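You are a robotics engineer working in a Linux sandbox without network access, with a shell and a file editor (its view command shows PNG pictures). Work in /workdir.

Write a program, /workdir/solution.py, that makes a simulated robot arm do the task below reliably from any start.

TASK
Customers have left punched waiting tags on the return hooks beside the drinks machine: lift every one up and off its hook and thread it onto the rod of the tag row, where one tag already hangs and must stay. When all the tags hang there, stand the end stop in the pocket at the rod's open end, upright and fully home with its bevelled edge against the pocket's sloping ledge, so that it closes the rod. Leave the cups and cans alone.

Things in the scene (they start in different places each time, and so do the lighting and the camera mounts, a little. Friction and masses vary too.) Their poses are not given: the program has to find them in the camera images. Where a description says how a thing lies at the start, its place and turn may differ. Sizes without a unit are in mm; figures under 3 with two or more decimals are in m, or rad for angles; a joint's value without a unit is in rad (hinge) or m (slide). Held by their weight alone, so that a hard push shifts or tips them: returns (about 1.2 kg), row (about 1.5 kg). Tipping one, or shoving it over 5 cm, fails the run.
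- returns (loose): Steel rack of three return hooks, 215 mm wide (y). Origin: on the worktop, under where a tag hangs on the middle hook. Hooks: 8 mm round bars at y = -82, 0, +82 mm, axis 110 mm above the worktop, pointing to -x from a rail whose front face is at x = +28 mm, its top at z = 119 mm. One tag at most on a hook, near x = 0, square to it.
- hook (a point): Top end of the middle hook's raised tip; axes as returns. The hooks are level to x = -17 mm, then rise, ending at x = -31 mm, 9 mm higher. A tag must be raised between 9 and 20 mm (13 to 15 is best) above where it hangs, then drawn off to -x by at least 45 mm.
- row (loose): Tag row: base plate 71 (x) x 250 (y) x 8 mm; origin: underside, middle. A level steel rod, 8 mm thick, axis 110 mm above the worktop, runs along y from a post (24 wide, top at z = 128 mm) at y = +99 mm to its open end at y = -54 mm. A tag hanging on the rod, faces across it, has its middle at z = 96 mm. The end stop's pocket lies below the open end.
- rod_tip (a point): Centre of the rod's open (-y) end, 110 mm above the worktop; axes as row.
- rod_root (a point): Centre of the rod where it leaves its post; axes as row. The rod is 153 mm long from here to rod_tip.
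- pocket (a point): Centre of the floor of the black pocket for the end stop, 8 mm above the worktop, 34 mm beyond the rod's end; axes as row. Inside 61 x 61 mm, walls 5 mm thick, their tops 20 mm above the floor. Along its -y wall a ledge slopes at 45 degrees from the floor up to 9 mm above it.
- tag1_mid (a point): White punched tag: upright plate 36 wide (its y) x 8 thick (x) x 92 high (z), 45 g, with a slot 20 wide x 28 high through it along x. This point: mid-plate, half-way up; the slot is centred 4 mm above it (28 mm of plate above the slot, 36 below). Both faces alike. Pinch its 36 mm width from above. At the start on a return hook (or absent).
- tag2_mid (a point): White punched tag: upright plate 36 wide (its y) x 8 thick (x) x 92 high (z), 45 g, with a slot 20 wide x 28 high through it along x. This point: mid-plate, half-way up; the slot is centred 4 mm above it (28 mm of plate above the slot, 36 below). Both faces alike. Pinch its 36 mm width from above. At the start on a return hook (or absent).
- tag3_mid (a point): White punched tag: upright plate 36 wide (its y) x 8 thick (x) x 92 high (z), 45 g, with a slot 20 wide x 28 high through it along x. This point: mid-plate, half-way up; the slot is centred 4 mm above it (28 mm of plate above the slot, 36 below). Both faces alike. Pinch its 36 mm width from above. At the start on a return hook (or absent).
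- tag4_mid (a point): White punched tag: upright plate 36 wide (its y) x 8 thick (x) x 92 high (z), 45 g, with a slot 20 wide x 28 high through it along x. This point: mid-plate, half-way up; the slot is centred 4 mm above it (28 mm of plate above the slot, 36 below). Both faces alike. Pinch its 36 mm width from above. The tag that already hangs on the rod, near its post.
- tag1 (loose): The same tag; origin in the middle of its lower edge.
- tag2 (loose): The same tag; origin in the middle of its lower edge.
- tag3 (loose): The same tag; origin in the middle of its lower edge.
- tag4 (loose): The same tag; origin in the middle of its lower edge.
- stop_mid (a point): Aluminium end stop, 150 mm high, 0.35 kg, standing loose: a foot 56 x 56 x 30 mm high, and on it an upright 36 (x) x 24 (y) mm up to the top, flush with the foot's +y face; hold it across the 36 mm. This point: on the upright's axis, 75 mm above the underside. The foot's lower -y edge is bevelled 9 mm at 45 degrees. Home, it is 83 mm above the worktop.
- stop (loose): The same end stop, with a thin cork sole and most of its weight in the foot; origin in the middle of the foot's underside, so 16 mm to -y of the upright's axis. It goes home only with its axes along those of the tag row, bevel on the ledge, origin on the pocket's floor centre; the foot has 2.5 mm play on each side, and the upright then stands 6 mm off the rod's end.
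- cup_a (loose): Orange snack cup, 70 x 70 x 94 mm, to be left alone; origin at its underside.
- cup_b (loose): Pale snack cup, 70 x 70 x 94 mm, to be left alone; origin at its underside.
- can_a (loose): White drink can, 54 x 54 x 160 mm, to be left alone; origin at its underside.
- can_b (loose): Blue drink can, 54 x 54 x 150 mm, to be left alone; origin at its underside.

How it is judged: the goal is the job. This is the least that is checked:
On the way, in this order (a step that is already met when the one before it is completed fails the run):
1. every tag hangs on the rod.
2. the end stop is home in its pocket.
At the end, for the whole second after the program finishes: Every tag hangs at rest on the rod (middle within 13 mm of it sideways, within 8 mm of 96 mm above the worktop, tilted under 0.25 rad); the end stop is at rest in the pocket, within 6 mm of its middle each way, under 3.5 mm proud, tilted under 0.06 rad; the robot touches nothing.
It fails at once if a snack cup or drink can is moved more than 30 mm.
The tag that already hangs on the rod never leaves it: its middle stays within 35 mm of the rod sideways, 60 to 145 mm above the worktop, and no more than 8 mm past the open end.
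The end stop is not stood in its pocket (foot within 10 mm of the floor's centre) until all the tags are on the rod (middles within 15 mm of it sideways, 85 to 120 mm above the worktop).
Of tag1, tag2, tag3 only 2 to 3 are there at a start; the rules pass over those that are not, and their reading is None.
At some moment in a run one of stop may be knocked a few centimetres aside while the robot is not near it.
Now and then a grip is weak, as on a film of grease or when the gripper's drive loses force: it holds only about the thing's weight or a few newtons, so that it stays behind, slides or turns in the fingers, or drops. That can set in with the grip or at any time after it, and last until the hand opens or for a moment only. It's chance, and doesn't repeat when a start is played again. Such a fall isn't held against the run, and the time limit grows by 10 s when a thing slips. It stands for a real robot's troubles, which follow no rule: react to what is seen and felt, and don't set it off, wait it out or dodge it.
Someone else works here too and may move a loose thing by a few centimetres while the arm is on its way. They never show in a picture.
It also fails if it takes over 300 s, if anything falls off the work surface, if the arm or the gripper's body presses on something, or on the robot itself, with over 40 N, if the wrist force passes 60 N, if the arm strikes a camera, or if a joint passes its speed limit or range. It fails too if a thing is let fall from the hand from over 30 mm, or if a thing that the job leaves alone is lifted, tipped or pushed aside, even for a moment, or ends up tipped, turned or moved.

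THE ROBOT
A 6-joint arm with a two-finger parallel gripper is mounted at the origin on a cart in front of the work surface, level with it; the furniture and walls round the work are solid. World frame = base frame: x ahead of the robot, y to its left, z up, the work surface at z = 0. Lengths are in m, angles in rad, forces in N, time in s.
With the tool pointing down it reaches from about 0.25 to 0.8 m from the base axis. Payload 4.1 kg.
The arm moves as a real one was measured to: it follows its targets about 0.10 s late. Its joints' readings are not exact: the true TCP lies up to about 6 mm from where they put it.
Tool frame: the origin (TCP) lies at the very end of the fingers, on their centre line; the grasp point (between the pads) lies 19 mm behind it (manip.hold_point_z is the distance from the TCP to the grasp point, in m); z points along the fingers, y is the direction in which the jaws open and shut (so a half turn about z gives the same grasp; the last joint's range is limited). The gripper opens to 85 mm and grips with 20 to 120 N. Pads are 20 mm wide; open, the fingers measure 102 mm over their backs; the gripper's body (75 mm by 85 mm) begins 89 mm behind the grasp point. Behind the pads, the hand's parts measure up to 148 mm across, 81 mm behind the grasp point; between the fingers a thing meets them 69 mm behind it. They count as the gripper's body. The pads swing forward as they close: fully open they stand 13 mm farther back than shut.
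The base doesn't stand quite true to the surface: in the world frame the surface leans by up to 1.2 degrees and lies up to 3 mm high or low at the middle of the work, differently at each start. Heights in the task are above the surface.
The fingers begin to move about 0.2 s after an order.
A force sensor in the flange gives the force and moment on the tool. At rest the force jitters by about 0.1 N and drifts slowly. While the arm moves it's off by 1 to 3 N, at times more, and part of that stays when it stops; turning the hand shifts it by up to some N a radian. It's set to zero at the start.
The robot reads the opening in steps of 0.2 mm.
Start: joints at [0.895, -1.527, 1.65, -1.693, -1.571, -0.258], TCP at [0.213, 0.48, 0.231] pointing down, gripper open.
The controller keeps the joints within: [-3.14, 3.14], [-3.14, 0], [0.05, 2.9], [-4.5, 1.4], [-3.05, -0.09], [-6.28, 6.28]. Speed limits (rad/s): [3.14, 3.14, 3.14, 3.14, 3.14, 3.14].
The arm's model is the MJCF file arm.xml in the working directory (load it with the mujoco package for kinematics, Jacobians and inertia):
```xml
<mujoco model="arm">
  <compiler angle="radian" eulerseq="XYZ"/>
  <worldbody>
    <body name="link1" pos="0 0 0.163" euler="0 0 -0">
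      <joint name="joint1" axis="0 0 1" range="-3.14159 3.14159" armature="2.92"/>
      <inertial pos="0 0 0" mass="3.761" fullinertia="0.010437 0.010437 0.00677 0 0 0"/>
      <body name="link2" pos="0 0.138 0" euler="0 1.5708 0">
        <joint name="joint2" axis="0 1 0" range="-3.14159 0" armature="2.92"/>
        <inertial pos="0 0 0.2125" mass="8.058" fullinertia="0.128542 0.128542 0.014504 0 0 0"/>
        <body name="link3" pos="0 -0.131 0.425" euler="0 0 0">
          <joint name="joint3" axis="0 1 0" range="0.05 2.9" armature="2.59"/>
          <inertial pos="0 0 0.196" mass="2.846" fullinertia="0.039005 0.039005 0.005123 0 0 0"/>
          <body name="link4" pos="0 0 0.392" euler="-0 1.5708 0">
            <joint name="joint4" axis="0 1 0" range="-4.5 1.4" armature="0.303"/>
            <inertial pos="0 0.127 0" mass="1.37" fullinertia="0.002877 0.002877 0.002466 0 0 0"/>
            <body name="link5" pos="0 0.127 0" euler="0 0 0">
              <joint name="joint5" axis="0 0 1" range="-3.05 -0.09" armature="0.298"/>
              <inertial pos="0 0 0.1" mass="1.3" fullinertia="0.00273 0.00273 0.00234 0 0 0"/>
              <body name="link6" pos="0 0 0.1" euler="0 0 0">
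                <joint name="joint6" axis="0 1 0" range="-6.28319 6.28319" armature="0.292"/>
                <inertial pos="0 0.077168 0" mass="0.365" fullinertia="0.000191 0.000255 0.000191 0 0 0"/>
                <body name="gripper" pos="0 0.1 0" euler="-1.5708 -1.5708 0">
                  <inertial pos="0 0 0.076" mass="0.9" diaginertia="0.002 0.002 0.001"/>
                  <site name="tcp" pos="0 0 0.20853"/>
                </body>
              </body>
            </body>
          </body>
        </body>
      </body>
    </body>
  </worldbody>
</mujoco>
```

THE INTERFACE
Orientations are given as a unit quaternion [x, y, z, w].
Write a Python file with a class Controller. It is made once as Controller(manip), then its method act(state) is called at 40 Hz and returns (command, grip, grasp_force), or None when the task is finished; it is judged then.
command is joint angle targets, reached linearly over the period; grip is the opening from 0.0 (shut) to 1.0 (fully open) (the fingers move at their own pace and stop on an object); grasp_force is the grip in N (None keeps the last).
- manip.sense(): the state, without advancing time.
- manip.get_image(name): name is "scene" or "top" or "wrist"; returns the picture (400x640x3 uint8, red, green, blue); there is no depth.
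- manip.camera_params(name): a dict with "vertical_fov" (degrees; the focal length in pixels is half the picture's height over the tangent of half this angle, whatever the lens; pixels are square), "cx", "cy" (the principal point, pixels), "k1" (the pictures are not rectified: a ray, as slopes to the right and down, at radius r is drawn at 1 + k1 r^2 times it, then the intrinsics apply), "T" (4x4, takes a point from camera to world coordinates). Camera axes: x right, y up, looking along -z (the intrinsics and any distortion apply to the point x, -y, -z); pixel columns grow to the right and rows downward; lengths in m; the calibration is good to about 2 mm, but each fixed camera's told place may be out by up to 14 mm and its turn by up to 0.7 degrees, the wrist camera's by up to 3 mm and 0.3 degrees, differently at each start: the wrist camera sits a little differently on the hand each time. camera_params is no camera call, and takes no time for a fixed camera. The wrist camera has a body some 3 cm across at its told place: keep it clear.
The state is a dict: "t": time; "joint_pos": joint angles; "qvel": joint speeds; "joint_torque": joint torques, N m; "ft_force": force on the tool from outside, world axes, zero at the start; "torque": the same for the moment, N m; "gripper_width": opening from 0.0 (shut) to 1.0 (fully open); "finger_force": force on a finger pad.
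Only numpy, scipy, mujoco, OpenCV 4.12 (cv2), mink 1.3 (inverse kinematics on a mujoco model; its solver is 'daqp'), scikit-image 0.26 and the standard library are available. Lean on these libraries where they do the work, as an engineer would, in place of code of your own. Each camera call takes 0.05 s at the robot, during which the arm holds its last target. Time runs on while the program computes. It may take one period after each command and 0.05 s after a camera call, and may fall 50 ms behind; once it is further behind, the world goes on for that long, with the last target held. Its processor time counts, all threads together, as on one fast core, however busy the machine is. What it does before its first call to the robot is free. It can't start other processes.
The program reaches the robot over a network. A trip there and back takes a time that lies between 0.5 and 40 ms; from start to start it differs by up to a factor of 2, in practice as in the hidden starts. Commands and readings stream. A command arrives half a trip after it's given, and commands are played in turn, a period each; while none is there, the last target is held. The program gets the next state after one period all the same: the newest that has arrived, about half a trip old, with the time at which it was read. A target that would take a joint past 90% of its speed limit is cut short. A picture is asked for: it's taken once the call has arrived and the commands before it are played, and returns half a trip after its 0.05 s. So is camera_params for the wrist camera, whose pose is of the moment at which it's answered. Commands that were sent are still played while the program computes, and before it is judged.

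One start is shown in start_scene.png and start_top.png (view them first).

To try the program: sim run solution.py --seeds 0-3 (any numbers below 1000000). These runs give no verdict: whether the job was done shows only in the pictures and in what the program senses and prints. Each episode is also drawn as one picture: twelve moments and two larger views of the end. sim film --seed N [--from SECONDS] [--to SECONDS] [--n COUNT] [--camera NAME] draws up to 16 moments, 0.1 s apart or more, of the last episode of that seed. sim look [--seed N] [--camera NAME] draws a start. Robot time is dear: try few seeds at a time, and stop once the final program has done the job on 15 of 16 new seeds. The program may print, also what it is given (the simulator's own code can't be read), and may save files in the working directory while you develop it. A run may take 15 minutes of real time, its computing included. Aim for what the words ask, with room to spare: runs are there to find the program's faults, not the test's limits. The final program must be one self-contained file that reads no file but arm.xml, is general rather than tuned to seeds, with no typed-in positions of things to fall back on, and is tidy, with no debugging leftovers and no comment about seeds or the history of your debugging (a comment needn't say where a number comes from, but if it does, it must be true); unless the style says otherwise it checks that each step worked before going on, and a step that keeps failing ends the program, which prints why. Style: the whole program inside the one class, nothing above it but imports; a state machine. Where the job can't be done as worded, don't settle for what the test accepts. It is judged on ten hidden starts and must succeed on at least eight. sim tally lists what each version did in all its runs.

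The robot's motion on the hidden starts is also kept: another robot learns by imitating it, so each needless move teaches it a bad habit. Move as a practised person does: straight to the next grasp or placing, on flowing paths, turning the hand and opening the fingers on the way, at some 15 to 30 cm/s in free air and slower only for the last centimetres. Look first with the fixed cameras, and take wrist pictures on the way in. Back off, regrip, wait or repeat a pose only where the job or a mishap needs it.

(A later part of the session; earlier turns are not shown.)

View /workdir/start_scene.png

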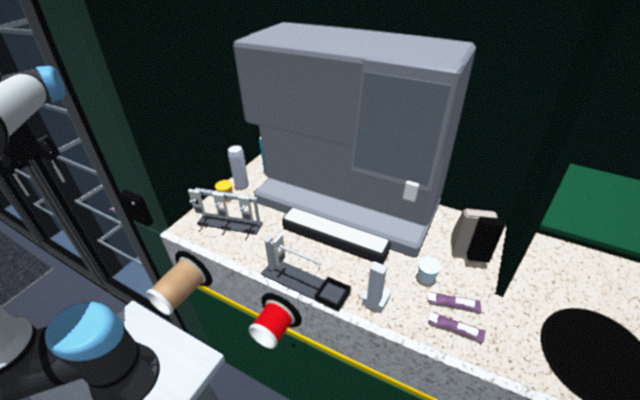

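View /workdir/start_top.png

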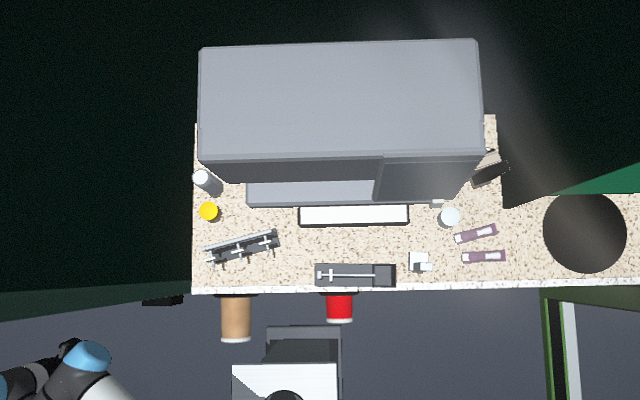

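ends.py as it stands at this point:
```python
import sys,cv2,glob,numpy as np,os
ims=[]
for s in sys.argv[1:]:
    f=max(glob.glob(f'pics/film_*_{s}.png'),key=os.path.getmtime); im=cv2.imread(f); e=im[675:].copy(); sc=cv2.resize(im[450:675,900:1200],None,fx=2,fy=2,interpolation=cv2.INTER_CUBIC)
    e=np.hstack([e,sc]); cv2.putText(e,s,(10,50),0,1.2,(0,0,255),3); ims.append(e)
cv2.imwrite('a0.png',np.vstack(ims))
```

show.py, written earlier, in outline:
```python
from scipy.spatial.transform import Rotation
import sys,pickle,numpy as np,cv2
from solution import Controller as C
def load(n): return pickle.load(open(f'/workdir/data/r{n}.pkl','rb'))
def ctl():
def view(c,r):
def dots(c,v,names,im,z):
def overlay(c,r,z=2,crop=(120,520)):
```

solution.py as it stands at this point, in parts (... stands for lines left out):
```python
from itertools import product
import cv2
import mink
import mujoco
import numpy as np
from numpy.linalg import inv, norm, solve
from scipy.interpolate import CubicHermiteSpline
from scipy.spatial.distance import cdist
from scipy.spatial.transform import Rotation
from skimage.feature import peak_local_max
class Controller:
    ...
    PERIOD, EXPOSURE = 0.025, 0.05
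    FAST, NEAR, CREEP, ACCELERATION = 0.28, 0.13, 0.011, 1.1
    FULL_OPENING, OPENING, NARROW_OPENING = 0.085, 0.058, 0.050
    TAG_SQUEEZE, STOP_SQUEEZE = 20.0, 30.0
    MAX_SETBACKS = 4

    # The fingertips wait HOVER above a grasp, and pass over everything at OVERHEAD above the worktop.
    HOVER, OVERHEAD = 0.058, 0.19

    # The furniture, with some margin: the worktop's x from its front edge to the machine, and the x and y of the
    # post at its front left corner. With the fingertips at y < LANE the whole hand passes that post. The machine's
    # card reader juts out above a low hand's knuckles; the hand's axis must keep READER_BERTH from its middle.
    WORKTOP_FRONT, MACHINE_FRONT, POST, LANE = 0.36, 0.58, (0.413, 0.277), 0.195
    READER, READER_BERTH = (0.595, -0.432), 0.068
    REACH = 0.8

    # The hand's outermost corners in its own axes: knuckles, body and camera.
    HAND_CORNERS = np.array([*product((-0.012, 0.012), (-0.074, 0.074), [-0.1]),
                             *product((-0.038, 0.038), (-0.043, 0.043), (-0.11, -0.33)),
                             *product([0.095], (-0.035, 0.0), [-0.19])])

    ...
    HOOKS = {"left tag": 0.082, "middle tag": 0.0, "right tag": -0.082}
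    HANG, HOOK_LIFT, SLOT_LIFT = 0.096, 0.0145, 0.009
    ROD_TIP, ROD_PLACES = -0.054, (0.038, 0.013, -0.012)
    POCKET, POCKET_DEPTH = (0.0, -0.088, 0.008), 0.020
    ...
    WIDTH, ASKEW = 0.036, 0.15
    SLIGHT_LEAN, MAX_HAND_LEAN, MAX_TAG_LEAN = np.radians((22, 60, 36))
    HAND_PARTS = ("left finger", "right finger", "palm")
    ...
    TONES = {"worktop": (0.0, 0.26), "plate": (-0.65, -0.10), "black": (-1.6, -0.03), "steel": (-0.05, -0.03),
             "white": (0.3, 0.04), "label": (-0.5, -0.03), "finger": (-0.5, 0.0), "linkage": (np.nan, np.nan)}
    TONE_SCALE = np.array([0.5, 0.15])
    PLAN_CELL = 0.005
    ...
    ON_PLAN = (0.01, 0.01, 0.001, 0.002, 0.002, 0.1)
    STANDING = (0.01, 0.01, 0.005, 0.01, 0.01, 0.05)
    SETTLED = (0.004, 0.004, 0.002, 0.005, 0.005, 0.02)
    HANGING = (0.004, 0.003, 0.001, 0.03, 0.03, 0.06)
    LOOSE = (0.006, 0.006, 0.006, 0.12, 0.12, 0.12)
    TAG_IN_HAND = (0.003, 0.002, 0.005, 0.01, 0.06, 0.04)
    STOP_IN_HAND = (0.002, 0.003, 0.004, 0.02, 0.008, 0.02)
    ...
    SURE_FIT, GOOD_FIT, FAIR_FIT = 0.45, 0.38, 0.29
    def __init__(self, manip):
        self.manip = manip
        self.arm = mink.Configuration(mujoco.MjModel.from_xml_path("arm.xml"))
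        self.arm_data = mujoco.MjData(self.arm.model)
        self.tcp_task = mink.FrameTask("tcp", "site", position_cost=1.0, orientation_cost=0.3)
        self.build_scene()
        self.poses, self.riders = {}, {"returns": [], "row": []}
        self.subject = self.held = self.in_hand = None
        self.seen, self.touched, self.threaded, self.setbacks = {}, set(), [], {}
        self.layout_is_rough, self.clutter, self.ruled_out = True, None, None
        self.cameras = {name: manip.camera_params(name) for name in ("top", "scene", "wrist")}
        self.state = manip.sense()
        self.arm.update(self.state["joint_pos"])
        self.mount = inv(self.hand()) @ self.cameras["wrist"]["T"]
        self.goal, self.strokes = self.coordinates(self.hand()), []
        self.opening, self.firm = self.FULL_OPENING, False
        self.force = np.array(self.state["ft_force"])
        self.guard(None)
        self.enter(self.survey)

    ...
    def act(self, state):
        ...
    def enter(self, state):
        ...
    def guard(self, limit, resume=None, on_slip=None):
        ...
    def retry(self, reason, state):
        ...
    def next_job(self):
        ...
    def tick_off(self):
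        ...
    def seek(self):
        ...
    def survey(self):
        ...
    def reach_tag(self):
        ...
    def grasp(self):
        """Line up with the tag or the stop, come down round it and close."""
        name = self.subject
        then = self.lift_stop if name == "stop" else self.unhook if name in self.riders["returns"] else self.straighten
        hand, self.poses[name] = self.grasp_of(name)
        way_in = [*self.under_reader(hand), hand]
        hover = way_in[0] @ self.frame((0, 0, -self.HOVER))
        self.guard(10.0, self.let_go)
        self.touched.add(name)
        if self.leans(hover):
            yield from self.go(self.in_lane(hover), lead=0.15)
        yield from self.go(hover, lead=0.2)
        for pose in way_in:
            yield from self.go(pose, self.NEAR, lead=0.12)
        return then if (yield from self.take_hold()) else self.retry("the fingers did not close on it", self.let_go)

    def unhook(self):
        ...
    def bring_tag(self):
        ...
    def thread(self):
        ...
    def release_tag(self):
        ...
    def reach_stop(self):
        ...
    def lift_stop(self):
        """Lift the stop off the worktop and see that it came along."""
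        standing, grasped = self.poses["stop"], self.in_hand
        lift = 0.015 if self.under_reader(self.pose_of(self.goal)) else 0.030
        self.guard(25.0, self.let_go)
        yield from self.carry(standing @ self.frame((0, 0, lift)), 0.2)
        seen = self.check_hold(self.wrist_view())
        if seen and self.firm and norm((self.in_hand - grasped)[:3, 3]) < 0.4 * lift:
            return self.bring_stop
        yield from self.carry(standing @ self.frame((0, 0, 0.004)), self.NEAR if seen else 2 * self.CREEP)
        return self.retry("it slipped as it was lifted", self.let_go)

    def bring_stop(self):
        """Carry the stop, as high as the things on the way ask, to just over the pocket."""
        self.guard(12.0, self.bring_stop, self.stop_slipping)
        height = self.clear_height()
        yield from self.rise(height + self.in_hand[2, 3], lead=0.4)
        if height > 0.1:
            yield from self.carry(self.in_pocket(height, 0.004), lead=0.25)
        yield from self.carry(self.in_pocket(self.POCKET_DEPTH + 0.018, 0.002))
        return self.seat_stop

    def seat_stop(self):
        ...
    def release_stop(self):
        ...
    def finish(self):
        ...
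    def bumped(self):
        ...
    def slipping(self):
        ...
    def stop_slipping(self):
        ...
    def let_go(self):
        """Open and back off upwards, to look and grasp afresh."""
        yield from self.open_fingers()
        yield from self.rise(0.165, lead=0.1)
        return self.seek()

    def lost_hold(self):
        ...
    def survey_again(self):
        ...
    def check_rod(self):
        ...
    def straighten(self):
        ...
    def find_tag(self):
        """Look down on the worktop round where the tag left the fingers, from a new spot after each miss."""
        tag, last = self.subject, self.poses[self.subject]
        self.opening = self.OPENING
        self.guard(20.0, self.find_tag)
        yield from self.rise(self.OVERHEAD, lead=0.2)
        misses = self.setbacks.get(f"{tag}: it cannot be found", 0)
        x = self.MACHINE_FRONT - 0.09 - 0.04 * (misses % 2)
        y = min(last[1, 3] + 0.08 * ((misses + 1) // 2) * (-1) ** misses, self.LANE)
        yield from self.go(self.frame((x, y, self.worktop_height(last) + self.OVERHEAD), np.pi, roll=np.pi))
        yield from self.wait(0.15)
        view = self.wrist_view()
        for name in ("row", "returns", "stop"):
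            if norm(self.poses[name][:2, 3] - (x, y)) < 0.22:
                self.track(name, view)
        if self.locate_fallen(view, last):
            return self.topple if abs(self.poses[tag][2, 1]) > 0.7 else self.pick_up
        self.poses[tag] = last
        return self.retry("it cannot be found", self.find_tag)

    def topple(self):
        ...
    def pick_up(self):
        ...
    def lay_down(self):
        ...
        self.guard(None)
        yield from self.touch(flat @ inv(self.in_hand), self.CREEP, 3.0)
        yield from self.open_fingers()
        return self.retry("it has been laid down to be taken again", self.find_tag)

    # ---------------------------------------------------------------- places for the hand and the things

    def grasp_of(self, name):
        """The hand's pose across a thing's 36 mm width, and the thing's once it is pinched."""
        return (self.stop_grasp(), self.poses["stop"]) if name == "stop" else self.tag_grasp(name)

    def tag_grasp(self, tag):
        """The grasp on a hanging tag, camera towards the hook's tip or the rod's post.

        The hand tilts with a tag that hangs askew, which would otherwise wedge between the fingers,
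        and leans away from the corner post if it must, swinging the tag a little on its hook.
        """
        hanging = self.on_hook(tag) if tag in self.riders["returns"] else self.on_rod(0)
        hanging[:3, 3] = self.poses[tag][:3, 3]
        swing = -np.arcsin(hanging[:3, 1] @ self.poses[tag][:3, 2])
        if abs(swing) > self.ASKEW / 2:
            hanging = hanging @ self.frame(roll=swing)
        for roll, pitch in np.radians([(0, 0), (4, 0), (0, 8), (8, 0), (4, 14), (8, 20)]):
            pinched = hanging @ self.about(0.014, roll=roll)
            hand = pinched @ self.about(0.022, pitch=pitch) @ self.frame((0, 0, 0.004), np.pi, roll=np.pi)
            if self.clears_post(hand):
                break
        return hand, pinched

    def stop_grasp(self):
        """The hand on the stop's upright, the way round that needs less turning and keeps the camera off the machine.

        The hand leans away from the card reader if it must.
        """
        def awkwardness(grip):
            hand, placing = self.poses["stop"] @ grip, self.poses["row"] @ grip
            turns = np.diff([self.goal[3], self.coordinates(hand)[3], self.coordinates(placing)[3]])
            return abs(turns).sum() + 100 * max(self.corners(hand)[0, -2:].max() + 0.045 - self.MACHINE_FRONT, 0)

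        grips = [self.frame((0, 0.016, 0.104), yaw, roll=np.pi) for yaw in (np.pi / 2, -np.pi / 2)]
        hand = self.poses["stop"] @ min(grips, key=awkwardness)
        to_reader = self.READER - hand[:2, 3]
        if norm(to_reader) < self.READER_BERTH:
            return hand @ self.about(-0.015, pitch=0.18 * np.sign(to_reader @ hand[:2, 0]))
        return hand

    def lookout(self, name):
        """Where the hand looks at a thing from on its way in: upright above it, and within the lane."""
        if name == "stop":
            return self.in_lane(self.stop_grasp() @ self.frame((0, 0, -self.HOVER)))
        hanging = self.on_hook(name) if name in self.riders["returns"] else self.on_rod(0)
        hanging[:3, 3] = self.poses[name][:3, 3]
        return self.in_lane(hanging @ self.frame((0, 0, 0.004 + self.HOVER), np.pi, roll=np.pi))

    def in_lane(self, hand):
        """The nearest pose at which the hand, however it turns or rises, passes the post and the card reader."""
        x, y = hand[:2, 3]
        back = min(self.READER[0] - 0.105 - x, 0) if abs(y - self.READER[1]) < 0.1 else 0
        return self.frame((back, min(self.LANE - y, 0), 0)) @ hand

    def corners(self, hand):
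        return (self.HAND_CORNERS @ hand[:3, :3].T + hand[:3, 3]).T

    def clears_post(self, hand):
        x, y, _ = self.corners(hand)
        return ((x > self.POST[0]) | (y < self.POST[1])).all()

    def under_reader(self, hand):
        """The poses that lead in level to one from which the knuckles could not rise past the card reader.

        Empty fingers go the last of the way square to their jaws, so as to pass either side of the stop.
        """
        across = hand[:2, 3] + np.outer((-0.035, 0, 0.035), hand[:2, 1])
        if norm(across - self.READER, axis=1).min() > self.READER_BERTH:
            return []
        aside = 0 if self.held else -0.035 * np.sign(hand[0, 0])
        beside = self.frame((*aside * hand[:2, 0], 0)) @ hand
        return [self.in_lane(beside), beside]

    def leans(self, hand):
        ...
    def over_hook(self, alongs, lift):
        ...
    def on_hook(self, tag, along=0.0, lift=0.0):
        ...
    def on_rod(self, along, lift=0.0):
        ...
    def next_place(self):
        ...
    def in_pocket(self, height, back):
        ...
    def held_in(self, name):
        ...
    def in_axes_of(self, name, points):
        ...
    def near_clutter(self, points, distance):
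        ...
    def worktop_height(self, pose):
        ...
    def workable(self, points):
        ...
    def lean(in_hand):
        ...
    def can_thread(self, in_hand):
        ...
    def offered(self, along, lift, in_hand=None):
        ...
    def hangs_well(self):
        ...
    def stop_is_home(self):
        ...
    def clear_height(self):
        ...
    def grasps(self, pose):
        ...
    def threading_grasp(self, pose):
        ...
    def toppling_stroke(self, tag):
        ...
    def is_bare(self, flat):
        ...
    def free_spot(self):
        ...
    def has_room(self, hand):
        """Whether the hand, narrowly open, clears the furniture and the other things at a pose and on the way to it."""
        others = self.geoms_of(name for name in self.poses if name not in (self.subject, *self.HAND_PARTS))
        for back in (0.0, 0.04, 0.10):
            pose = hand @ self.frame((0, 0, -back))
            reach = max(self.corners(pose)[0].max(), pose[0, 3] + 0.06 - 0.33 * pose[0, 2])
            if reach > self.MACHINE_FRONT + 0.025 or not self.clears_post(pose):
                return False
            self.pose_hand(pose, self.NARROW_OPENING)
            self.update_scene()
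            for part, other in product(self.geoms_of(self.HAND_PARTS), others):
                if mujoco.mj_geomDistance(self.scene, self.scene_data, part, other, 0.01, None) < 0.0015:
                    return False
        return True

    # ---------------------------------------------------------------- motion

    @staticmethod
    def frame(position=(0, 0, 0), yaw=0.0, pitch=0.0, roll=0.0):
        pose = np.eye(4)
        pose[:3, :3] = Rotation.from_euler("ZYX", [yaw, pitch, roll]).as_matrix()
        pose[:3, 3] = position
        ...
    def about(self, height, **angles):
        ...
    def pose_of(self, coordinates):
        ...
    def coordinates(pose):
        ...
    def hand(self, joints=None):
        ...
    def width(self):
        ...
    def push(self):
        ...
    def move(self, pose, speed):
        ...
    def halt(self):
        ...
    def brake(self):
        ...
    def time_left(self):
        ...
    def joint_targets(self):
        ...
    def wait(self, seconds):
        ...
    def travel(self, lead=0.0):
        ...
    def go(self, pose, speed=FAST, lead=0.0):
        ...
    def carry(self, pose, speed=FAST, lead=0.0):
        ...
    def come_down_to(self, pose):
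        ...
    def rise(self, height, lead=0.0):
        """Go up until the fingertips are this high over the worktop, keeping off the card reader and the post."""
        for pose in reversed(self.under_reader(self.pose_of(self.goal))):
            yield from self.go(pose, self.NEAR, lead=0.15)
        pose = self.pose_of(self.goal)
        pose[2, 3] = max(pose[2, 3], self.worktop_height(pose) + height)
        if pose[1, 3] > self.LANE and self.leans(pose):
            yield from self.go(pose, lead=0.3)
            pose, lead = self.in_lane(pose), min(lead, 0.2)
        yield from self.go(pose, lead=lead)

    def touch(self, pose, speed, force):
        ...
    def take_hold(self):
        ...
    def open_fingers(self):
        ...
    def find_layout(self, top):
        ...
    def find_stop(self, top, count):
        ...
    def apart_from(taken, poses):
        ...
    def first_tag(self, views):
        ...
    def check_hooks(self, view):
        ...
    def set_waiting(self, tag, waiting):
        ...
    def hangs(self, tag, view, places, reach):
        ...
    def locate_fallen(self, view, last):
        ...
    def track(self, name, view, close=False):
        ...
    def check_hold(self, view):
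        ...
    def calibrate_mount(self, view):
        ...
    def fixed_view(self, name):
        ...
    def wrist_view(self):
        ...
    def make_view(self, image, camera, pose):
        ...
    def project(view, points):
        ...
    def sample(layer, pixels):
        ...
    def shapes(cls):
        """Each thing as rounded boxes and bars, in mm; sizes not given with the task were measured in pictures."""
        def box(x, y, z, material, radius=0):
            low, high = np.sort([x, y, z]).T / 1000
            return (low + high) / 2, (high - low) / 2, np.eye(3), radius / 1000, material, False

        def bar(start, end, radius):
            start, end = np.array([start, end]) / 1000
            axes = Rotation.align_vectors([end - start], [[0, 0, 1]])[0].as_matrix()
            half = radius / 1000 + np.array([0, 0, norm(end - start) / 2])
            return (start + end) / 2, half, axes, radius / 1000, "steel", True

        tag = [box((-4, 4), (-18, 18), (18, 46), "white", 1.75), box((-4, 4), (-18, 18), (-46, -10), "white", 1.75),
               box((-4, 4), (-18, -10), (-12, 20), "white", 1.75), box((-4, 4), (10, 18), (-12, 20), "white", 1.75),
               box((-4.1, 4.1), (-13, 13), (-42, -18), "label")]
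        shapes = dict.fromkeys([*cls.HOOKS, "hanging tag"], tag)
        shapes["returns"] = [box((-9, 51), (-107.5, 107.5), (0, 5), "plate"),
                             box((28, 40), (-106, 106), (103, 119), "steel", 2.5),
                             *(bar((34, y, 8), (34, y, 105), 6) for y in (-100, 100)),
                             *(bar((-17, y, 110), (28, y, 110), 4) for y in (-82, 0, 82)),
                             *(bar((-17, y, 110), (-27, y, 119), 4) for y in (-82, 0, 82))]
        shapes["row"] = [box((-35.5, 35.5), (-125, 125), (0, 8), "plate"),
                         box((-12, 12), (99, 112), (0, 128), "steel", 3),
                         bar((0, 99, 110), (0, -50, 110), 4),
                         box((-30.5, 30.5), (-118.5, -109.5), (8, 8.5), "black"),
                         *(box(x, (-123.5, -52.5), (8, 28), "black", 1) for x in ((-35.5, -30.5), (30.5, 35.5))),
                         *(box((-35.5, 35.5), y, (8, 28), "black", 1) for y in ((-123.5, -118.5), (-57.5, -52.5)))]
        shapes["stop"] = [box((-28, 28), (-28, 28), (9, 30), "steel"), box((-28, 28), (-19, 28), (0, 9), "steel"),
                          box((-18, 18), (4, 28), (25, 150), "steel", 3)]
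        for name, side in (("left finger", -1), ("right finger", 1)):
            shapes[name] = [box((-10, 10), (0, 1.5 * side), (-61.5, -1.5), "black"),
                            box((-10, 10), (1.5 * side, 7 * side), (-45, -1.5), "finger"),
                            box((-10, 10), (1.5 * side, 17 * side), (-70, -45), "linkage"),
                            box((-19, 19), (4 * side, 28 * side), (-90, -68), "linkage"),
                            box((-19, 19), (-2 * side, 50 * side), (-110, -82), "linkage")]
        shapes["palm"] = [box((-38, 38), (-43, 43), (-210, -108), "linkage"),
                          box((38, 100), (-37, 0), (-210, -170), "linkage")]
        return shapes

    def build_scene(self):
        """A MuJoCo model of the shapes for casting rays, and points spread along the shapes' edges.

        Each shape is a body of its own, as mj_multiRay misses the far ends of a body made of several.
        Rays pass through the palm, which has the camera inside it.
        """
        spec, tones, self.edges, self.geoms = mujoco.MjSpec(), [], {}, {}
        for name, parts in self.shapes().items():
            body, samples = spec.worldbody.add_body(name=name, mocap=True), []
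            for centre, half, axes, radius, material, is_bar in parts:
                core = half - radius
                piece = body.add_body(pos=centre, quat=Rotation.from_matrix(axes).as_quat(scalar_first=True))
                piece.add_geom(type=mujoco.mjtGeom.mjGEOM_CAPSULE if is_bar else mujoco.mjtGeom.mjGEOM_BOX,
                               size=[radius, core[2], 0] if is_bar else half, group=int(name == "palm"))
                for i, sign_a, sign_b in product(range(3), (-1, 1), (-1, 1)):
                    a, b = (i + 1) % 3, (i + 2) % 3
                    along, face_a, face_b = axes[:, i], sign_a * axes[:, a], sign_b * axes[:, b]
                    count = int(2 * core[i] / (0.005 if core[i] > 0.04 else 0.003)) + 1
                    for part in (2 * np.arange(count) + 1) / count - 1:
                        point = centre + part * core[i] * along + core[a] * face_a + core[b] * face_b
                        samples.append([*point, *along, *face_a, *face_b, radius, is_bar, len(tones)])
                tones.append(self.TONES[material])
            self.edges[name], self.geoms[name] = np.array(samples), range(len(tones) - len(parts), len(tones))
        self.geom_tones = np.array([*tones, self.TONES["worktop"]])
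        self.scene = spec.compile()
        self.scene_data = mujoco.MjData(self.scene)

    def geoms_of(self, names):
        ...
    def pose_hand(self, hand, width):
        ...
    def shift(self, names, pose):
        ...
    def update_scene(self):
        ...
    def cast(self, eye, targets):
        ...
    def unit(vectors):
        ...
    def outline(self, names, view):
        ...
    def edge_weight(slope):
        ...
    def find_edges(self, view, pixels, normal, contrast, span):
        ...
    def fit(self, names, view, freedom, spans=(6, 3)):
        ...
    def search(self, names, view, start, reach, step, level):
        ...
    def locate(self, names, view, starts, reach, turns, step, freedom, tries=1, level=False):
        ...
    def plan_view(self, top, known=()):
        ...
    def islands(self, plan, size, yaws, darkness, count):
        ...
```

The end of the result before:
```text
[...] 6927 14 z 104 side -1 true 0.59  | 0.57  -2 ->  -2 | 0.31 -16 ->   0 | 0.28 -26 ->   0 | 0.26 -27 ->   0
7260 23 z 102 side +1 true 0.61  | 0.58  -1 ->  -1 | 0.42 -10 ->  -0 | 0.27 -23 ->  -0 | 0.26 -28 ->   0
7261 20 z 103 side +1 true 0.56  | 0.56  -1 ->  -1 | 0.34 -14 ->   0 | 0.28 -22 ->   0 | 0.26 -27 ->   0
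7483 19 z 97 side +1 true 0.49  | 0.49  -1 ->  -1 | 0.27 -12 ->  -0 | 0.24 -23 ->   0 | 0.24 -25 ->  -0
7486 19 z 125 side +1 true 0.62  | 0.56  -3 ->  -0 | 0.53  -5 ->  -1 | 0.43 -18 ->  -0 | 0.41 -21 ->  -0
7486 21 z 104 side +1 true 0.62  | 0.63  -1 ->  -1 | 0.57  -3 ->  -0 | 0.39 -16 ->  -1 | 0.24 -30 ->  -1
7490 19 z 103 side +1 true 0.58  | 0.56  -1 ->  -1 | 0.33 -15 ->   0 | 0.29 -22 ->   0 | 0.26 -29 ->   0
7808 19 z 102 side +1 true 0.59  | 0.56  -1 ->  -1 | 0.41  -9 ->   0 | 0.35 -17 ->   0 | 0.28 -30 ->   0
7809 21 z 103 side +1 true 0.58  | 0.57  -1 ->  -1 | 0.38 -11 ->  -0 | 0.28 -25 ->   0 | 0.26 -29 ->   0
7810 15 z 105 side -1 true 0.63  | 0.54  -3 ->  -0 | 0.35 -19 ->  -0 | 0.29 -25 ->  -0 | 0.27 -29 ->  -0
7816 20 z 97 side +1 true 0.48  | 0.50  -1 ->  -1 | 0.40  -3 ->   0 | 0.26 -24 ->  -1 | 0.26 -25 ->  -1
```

```bash
cd /workdir && f=$(sim film --seed 308 --from 32.5 --to 33.3 --n 9 --camera wrist | sed 's/.*: //'); cp $f a0.png
```

View /workdir/a0.png

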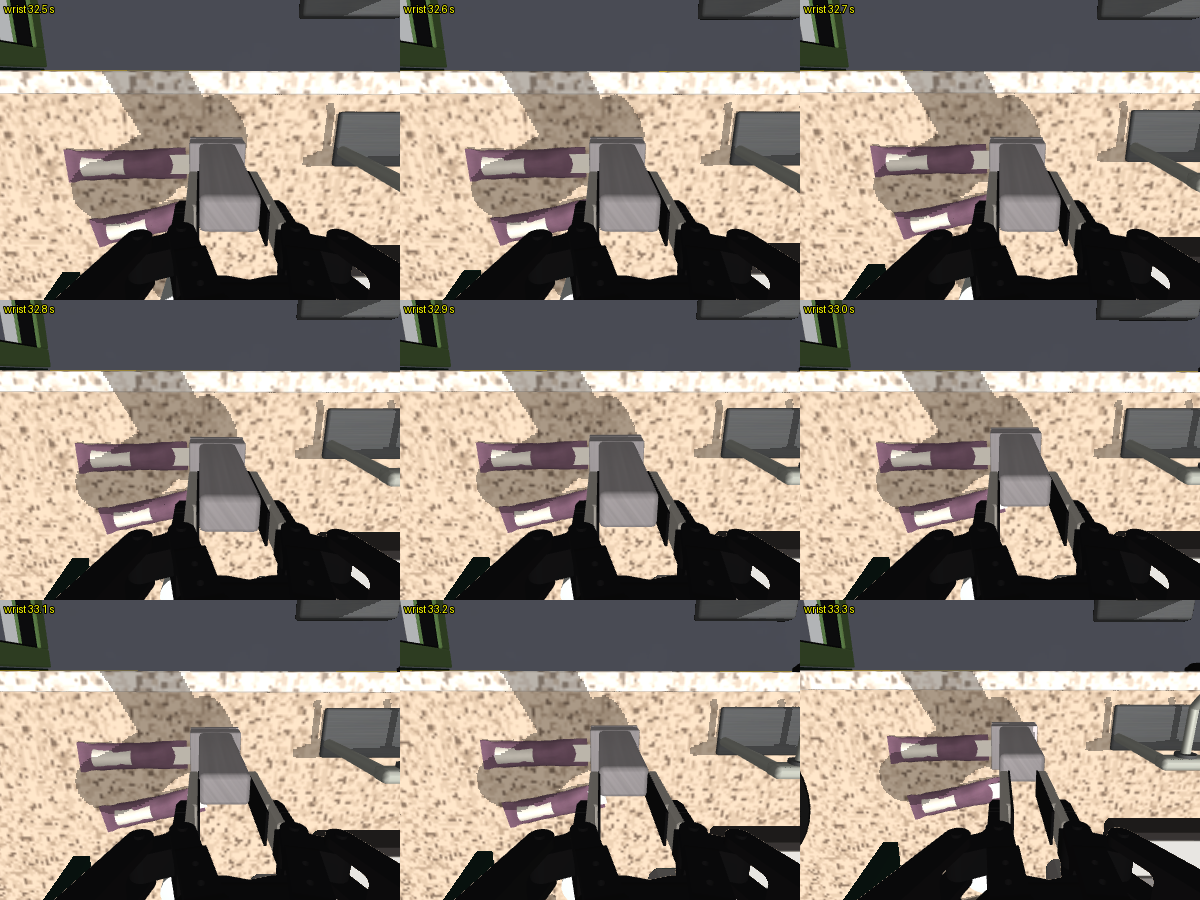

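```bash
cd /workdir && sim run solution.py --seeds 312-315 | tee -a final.log | cut -c1-220; python3 ends.py 312 313 314 315
```

View /workdir/a0.png

```text
seed 312: ran (37.3 s, 0.85 s of it while the program computed)
  peaks (forces smoothed over 0.04 s; joint_speed as a share of its limit): {'wrist_N': 15.02, 'joint_speed': 0.8}; upsets: ['stop was moved 31 mm at 8.8 s', 'stop knocked at 12.4 s']
  printed:
    28.0 s, stop: it has been moved
    Done at 36.0 s: 3 tags threaded and the stop is home.
seed 313: ran (36.97 s, 0.61 s of it while the program computed)
  peaks (forces smoothed over 0.04 s; joint_speed as a share of its limit): {'wrist_N': 14.3, 'joint_speed': 0.78}; upsets: ['stop was moved 16 mm at 8.2 s']
  printed:
    Done at 35.6 s: 3 tags threaded and the stop is home.
seed 314: ran (30.1 s, 0.97 s of it while the program computed)
  peaks (forces smoothed over 0.04 s; joint_speed as a share of its limit): {'wrist_N': 17.88, 'joint_speed': 0.79}; upsets: ['stop was moved 18 mm at 12.3 s']
  printed:
    Done at 28.8 s: 2 tags threaded and the stop is home.
seed 315: stopped at 29.45 s: the arm or the gripper's body pressed on something with over 40 N (gripper body/arm wrist3 on coffee_machine_1_c5) (29.45 s, 0.79 s of it while the program computed)
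  peaks (forces smoothed over 0.04 s; joint_speed as a share of its limit): {'wrist_N': 42.47, 'joint_speed': 0.76}; upsets: ['stop knocked at 10.8 s']
seed 312 drawn, picture: /workdir/pics/film_95_312.png
seed 313 drawn, picture: /workdir/pics/film_95_313.png
seed 314 drawn, picture: /workdir/pics/film_95_314.png
seed 315 drawn, picture: /workdir/pics/film_95_315.png
4 run
```

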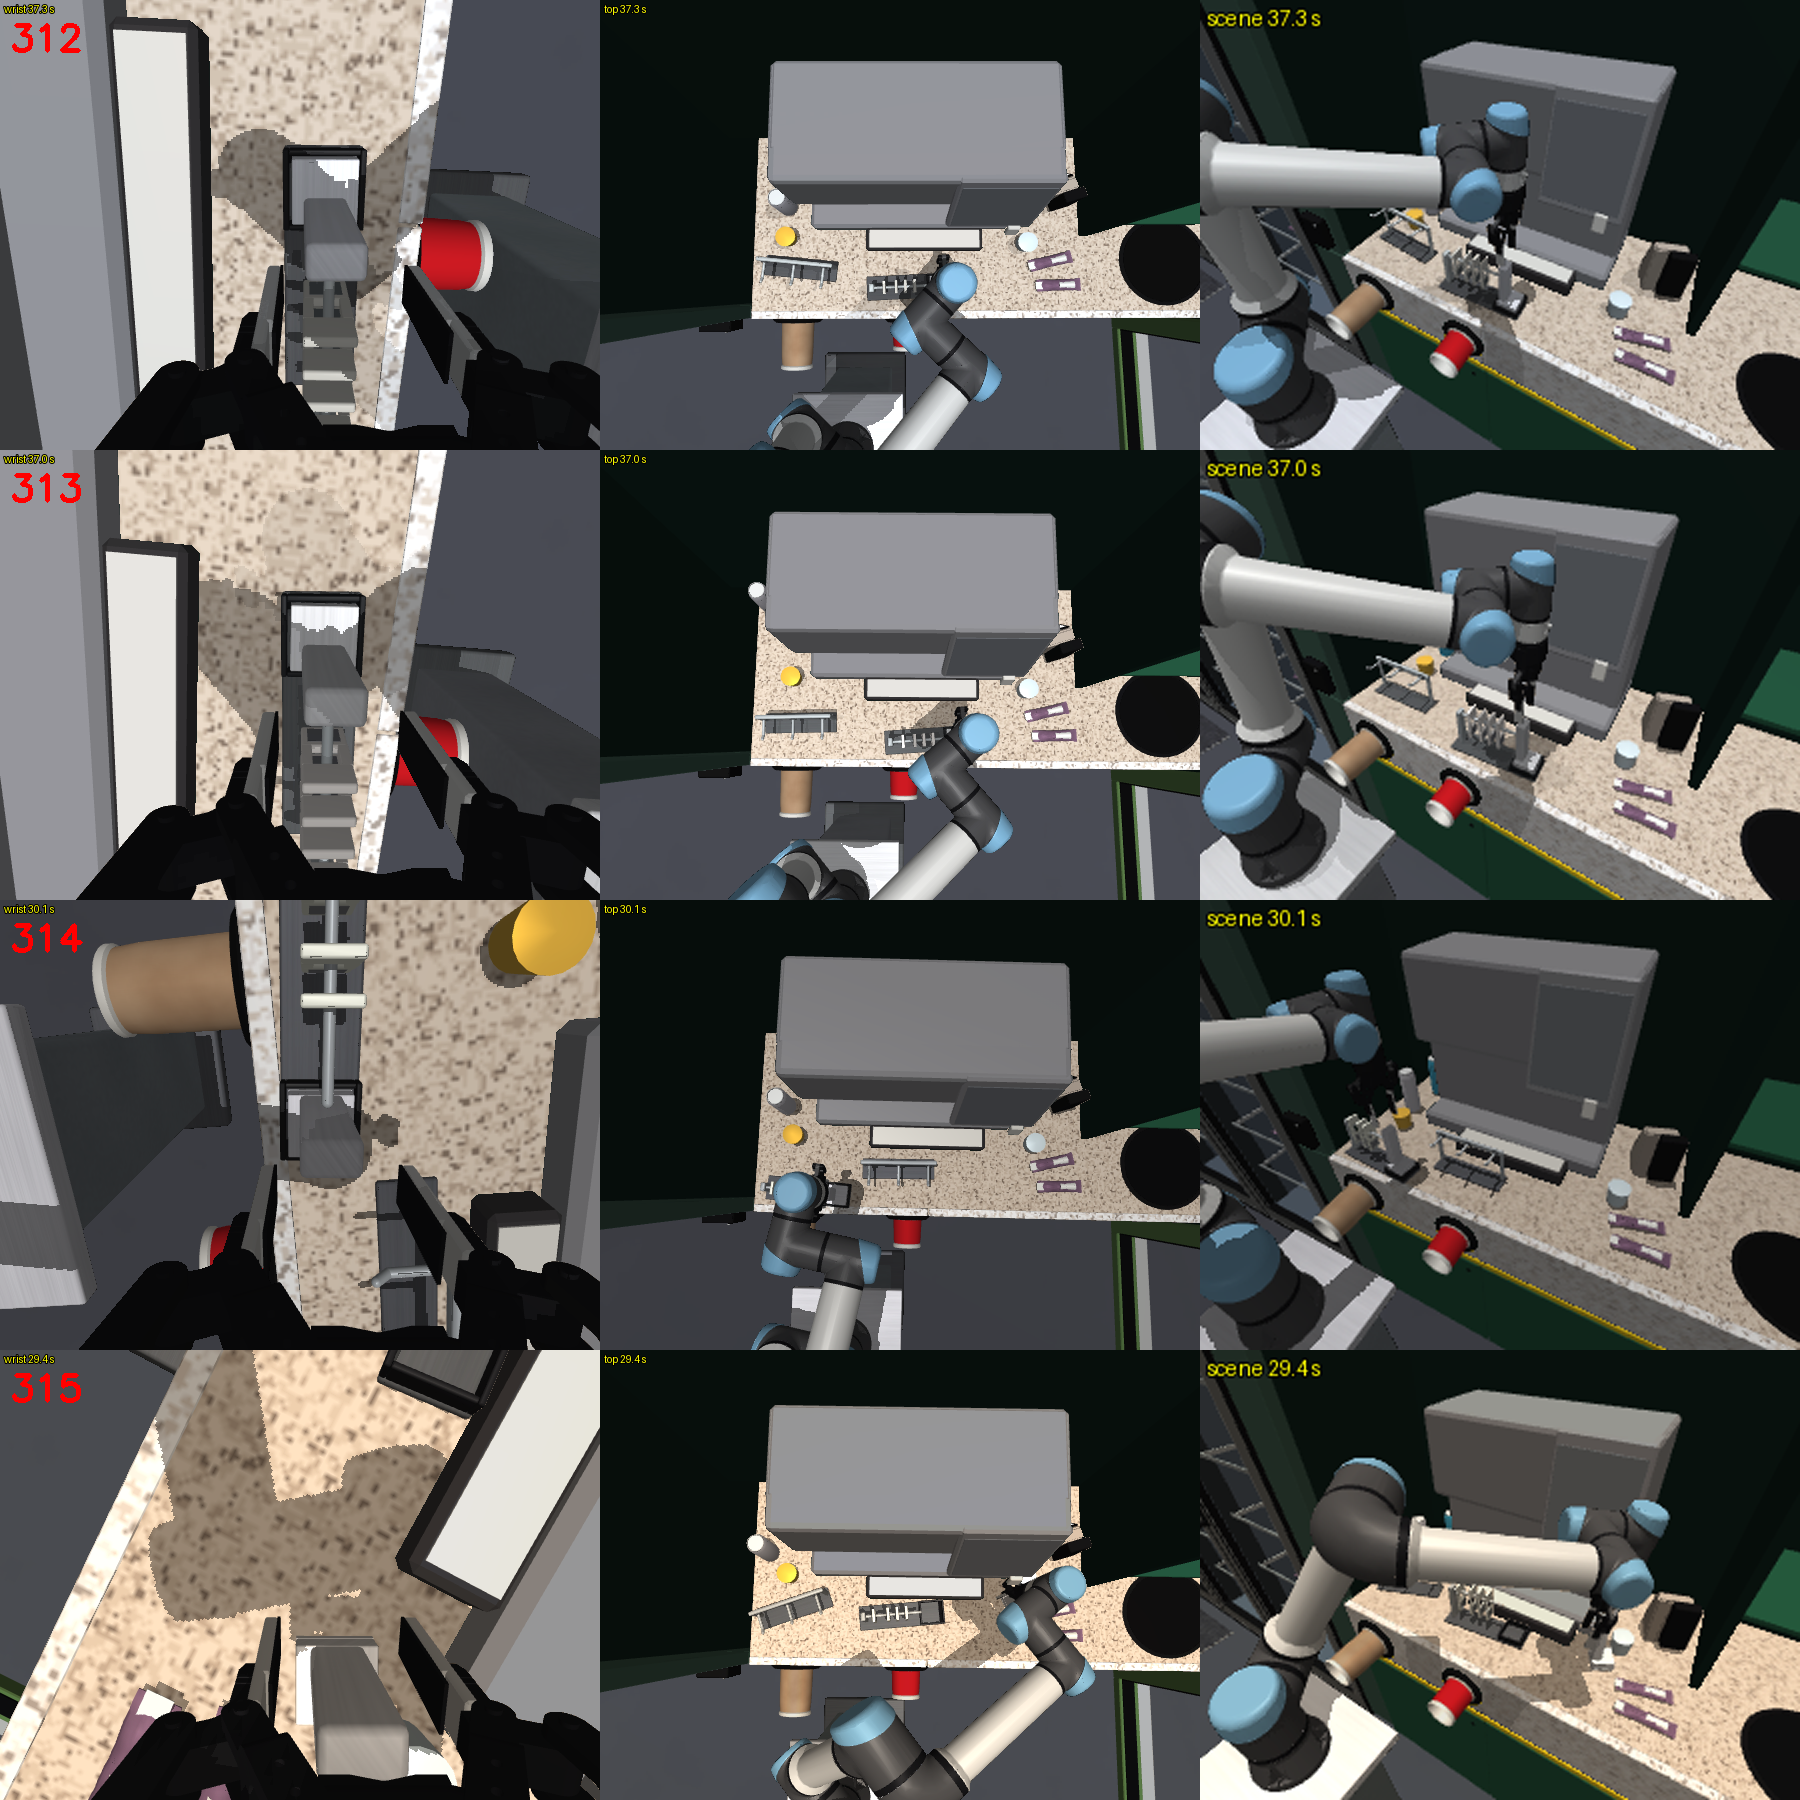

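```bash
cd /workdir && python3 - <<'E'
s=open('solution.py').read()
def rep(a,b):
    global s
    assert s.count(a)==1,(s.count(a),a)
    s=s.replace(a,b)
def between(a,b,new):
    global s
    i=s.index(a); j=s.index(b,i); s=s[:i]+new+s[j:]
between("    # The furniture, with some margin","    REACH = 0.8",'''    # The furniture, with some margin: the worktop's x from its front edge to the machine, the x and y of the post
    # at its front left corner, and the y from which the machine's screen and card reader jut out over it.
    WORKTOP_FRONT, MACHINE_FRONT, POST, SCREEN_EDGE = 0.36, 0.58, (0.413, 0.277), -0.25

    # With the fingertips within LANE_X the whole hand passes the card reader, and within LANE_Y the post.
    LANE_X, LANE_Y = 0.488, 0.195
''')
s=s.replace("self.LANE)","self.LANE_Y)").replace("self.LANE and","self.LANE_Y and")
rep('self.poses, self.riders = {}, {"returns": [], "row": []}','self.poses, self.riders = {"machine": np.eye(4)}, {"returns": [], "row": []}')
between("        hand, self.poses[name] = self.grasp_of(name)","        self.guard(10.0, self.let_go)",'''        (hover, *way), self.poses[name] = self.approach(name)
''')
rep("        for pose in way_in:\n","        for pose in way:\n")
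rep("lift = 0.015 if self.under_reader(self.pose_of(self.goal)) else 0.030","lift = 0.015 if self.under_screen(self.pose_of(self.goal)) else 0.030")
rep('''        height = self.clear_height()
''','''        if self.under_screen(self.pose_of(self.goal)):
            yield from self.go(self.in_lane(self.pose_of(self.goal)), lead=0.2)
        height = self.clear_height()
''')
rep('''        """Open and back off upwards, to look and grasp afresh."""
        yield from self.open_fingers()
''','''        """Open and back off upwards, to look and grasp afresh."""
        yield from self.open_fingers()
        if self.subject == "stop":
            for pose in reversed(self.clearest(self.ways_down(self.pose_of(self.goal)))[1:-1]):
                yield from self.go(pose, self.NEAR, lead=0.12)
''')
between("    def grasp_of(self","    def tag_grasp",'''    def approach(self, name):
        """The hand's poses from above a thing to its grasp across the 36 mm, and the thing's once it is pinched.

        At a stop that stands close to the machine the hand leans, though no more than it must.
        """
        if name == "stop":
            upright = self.stop_grasp()
            hands = [upright @ self.about(-0.015, pitch=lean) for lean in np.radians((0, 10, -10, 20, -20, 30, -30))]
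            return self.clearest(way for hand in hands for way in self.ways_down(hand)), self.poses[name]
        hand, pinched = self.tag_grasp(name)
        return [hand @ self.frame((0, 0, -self.HOVER)), hand], pinched

    def ways_down(self, hand):
        """The ways to a pose astride the stop: straight down, or down in the lane and then level from either side."""
        yield [self.frame((0, 0, self.HOVER)) @ hand, hand]
        for aside in (0.04, -0.04) if self.under_screen(hand) else ():
            beside = self.frame((*aside * self.unit(hand[:2, 0]), 0)) @ hand
            yield [self.frame((0, 0, self.HOVER)) @ self.in_lane(beside), self.in_lane(beside), beside, hand]

    def clearest(self, ways):
        """The first of the ways on which the open hand keeps clear of the machine and the stop, or else the widest."""
        self.poses["machine"], tried = self.frame((0, 0, self.poses["stop"][2, 3])), []
        for way in ways:
            poses = [start + part * (end - start) for start, end in zip(way, way[1:]) for part in np.linspace(0, 1, 5)]
            tried.append((min(self.gap(pose, self.OPENING, ("machine", "stop")) for pose in poses), way))
            if tried[-1][0] > 0.004:
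                break
        return max(tried, key=lambda attempt: attempt[0])[1]

''')
between('''        """The hand on the stop's upright, the way round''',"        def awkwardness",'''        """The hand upright on the stop, the way round that needs less turning and keeps the camera off the machine."""
''')
between('''        hand = self.poses["stop"] @ min(grips''',"    def lookout",'''        return self.poses["stop"] @ min(grips, key=awkwardness)

''')
between("        x, y = hand[:2, 3]\n        back =","    def corners",'''        back = self.LANE_X - hand[0, 3] if self.under_screen(hand) else 0
        return self.frame((back, min(self.LANE_Y - hand[1, 3], 0), 0)) @ hand

    def under_screen(self, hand):
        return hand[0, 3] > self.LANE_X + 0.001 and hand[1, 3] < self.SCREEN_EDGE

''')
between("    def under_reader","    def leans","")
rep('''        """Go up until the fingertips are this high over the worktop, keeping off the card reader and the post."""
        for pose in reversed(self.under_reader(self.pose_of(self.goal))):
            yield from self.go(pose, self.NEAR, lead=0.15)
''','''        """Go up until the fingertips are this high over the worktop; a hand leaning by the post then leaves it."""
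''')
rep('''others = self.geoms_of(name for name in self.poses if name not in (self.subject, *self.HAND_PARTS))''','''others = [name for name in self.poses if name not in (self.subject, *self.HAND_PARTS)]''')
between("            self.pose_hand(pose, self.NARROW_OPENING)","    # ---------------------------------------------------------------- motion",'''            if self.gap(pose, self.NARROW_OPENING, others) < 0.0015:
                return False
        return True

    def gap(self, hand, opening, names):
        """The least distance, up to a centimetre, between the hand at a pose and the named things."""
        self.pose_hand(hand, opening)
        self.update_scene()
        return min(mujoco.mj_geomDistance(self.scene, self.scene_data, part, other, 0.01, None)
                   for part, other in product(self.geoms_of(self.HAND_PARTS), self.geoms_of(names)))

''')
rep('''        shapes["palm"] = [box((-38, 38), (-43, 43), (-210, -108), "linkage"),
                          box((38, 100), (-37, 0), (-210, -170), "linkage")]
''','''        shapes["palm"] = [box((-38, 38), (-43, 43), (-118, -108), "linkage"),
                          box((38, 100), (-37, 0), (-210, -170), "linkage"),
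                          bar((0, 0, -150), (0, 0, -300), 43), bar((0, 0, -300), (0, 0, -320), 58)]
        shapes["machine"] = [box((574, 620), (-453, -411), (232, 296), "black"),
                             box((592, 620), (-505, -250), (284, 600), "black")]
''')
rep("Rays pass through the palm, which has the camera inside it.","Rays pass through the palm, which has the camera inside it, and the machine's card reader and screen.")
rep('''size=[radius, core[2], 0] if is_bar else half, group=int(name == "palm"))''','''size=[radius, core[2], 0] if is_bar else half, group=int(name in ("palm", "machine")))''')
open('solution.py','w').write(s)
E
grep -n "LANE\b\|READER\|under_reader\|grasp_of" solution.py; awk 'length>120{print FILENAME": "FNR}' solution.py
cat > t34.py <<'E'
from show import *
import time
c=ctl(); c.held=None; c.goal=np.array([.45,-.2,.18,1.57,0,3.14])
yaws=np.arange(-180,180,20)
print('yaw',' '*8,' '.join('%6d'%y for y in yaws)); T=[]
for x in (.47,.50,.52,.54,.555,.57):
  for y in (-.30,-.38,-.41,-.435,-.46,-.49):
    if x>.54 and y>-.35: continue
    line=''
    for yaw in yaws:
        c.poses={'row':c.frame((.45,-.15,0)),'stop':c.frame((x,y,0),np.radians(yaw))@c.frame((0,-.016,0))}
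        t=time.process_time(); way,_=c.approach('stop'); T.append(time.process_time()-t)
        g=min(c.gap(a+p*(b-a),.058,('machine','stop')) for a,b in zip(way,way[1:]) for p in np.linspace(0,1,20))
        line+=' %3d%s%2s'%(round(np.degrees(c.coordinates(way[-1])[4])),'d' if len(way)==2 else 's','' if g>.003 else '%d'%max(g*1000,-9))
    print('%.3f %.3f'%(x,y),line)
print(np.percentile(T,[0,50,90,100]))
E
OMP_NUM_THREADS=1 python3 t34.py
```

```text
yaw            -180   -160   -140   -120   -100    -80    -60    -40    -20      0     20     40     60     80    100    120    140    160
0.470 -0.300    0d     0d     0d     0d     0d     0d     0d     0d     0d     0d     0d     0d     0d     0d     0d     0d     0d     0d  
0.470 -0.380    0d     0d     0d     0d     0d     0d     0d     0d     0d     0d     0d     0d     0d     0d     0d     0d     0d     0d  
0.470 -0.410    0d     0d     0d     0d     0d     0d     0d     0d     0d     0d     0d     0d     0d     0d     0d     0d     0d     0d  
0.470 -0.435    0d     0d     0d     0d     0d     0d     0d     0d     0d     0d     0d     0d     0d     0d     0d     0d     0d     0d  
0.470 -0.460    0d     0d     0d     0d     0d     0d     0d     0d     0d     0d     0d     0d     0d     0d     0d     0d     0d     0d  
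0.470 -0.490    0d     0d     0d     0d     0d     0d     0d     0d     0d     0d     0d     0d     0d     0d     0d     0d     0d     0d  
0.500 -0.300    0d     0d     0d     0d     0d     0d     0d     0d     0d     0d     0d     0d     0d     0d     0d     0d     0d     0d  
0.500 -0.380    0d     0d     0d     0d     0d     0d     0d     0s     0s 0   0d     0d     0d     0d     0d     0d     0d     0s     0s 0
0.500 -0.410    0s     0s     0d     0d     0d     0d     0d     0s     0s 0   0s     0d 0   0d     0d     0d     0d     0d     0s     0s 0
0.500 -0.435    0s 0   0s     0d     0d     0d     0d     0d     0d     0s 0   0s 0   0s     0d     0d     0d     0d     0d     0d     0s 0
0.500 -0.460    0s     0s     0s     0d     0d     0d     0d     0d     0d     0s 0   0s 0   0s     0d     0d     0d     0d     0d     0d  
0.500 -0.490    0d     0s 0   0s     0d     0d     0d     0d     0d     0d     0d   -10d     0s     0d     0d     0d     0d     0d     0d  
0.520 -0.300    0d     0d     0d     0d     0d     0d     0d     0d     0d     0d     0d     0d     0d     0d     0d     0d     0d     0d  
0.520 -0.380    0d     0d     0d     0d     0d     0d     0s     0s     0s 0   0d     0d 0   0d     0d     0d     0d 0   0s     0s    10s  
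0.520 -0.410    0s     0s     0s     0d 0   0d     0s     0s     0s     0s     0s     0s     0s     0s     0d     0s     0s     0s     0s  
0.520 -0.435    0s 0   0s     0s     0s     0d     0d     0s     0s     0s     0s 0   0s     0s     0s     0d     0d     0s     0s     0s  
0.520 -0.460    0s    10s     0s     0s     0d 0   0d     0d     0s     0s     0s 0   0s 0   0s     0s     0d     0d     0d     0s     0s  
0.520 -0.490    0d     0s 0   0s     0s     0d     0d     0d     0d     0d     0d     0s 0   0s     0s     0d     0d     0d     0d     0d  
0.540 -0.300   20s    10d    10s    10d    10d    10d    10d    10d    10s    20s    10s    10d    10d    10d    10d    10d    10d    10s  
0.540 -0.380   30d-4  10d    10d    10d    10d    10d 0  10s 0  10s    30s    30d-4  10d    10d    10d    10d    10d 0  10s    10s    30s  
0.540 -0.410  -30s-1  10s    10s    10d    10d    10s    10s 0  10s    30s   -30s-1  10s 0  10s    10d 0  10d    10s    10s    10s 0  30s  
0.540 -0.435  -30s    30s    10s 0  10s    10d 0  10s    10s    10s    30d   -30s    30s    10s 0  10s    10d 0  10d 0  10s    10s    30d  
0.540 -0.460  -20s    30s    10s    10s    10s    10d    10d    10s    10s   -20s    30s    30s    10s    10s    10d    10d    10s    10s  
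0.540 -0.490  -10d    20s    10s    10s    10d    10d    10d    10d    10d   -10d 0  20s    10s    10s    10d 0  10d    10d    10d    10d  
0.555 -0.380   30d-9  20s    10s    10s    10s    10s    30s    20s 0  30s 0  30d-9  20s    10s    10s    10s    10s    30s    30s    30s 0
0.555 -0.410  -30s-9  20s    20s    20d    20d    20d 0  30d    30s    30s   -30s-9  20s    20s    20d    20d    20s    30d    30s    30s 0
0.555 -0.435  -30s 0  30s    30s    20s    20d    20d    20s    30d    30s   -30s 0  30s    30d 0  20s    20d    20d    20s    30d    30s  
0.555 -0.460  -30s    30s 1  30s    30d 0  20d 0  20d    20d    20s    20s   -30s    30s 1  30s    30s    20d 0  20d    20d    20s    20s  
0.555 -0.490  -20s   -30s-3  30s    30s    10s    10s    10d    10s    10s   -20s   -30s-3  30s    30s    10s    10s    10d    10s    10s  
0.570 -0.380   30d-9  30s    20s    20s    20d 0  30d 0  30s    30s    30s-9  30d-9  30s    20s    20s    20d    30d 0  30s    30s 0  30s-9
0.570 -0.410  -30s-9  30s    20s    20s    20s    30d    30s    30s    30s-9 -30s-9  30s    20s    20s    20s    30d    30s    30s 0  30s-9
0.570 -0.435  -30s-9  30s    30s    30d    30d    30d    30d 0  30s    30s   -30s-9  30s    30s    30d    30d    30d    30d    30s    30s  
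0.570 -0.460  -30s   -30s-3  30s    30s    30s    20s    20s    20s    30s   -30s   -30s-3  30s    30s    30d    20s    20s    20s    30s  
0.570 -0.490  -20s   -30s-3  30s    30s    30d 0  10s    20d    20s    20s   -20s   -30s-3  30s    30s    30s    10s    20d    20s    20s  
[0.   0.   0.02 0.02]
```

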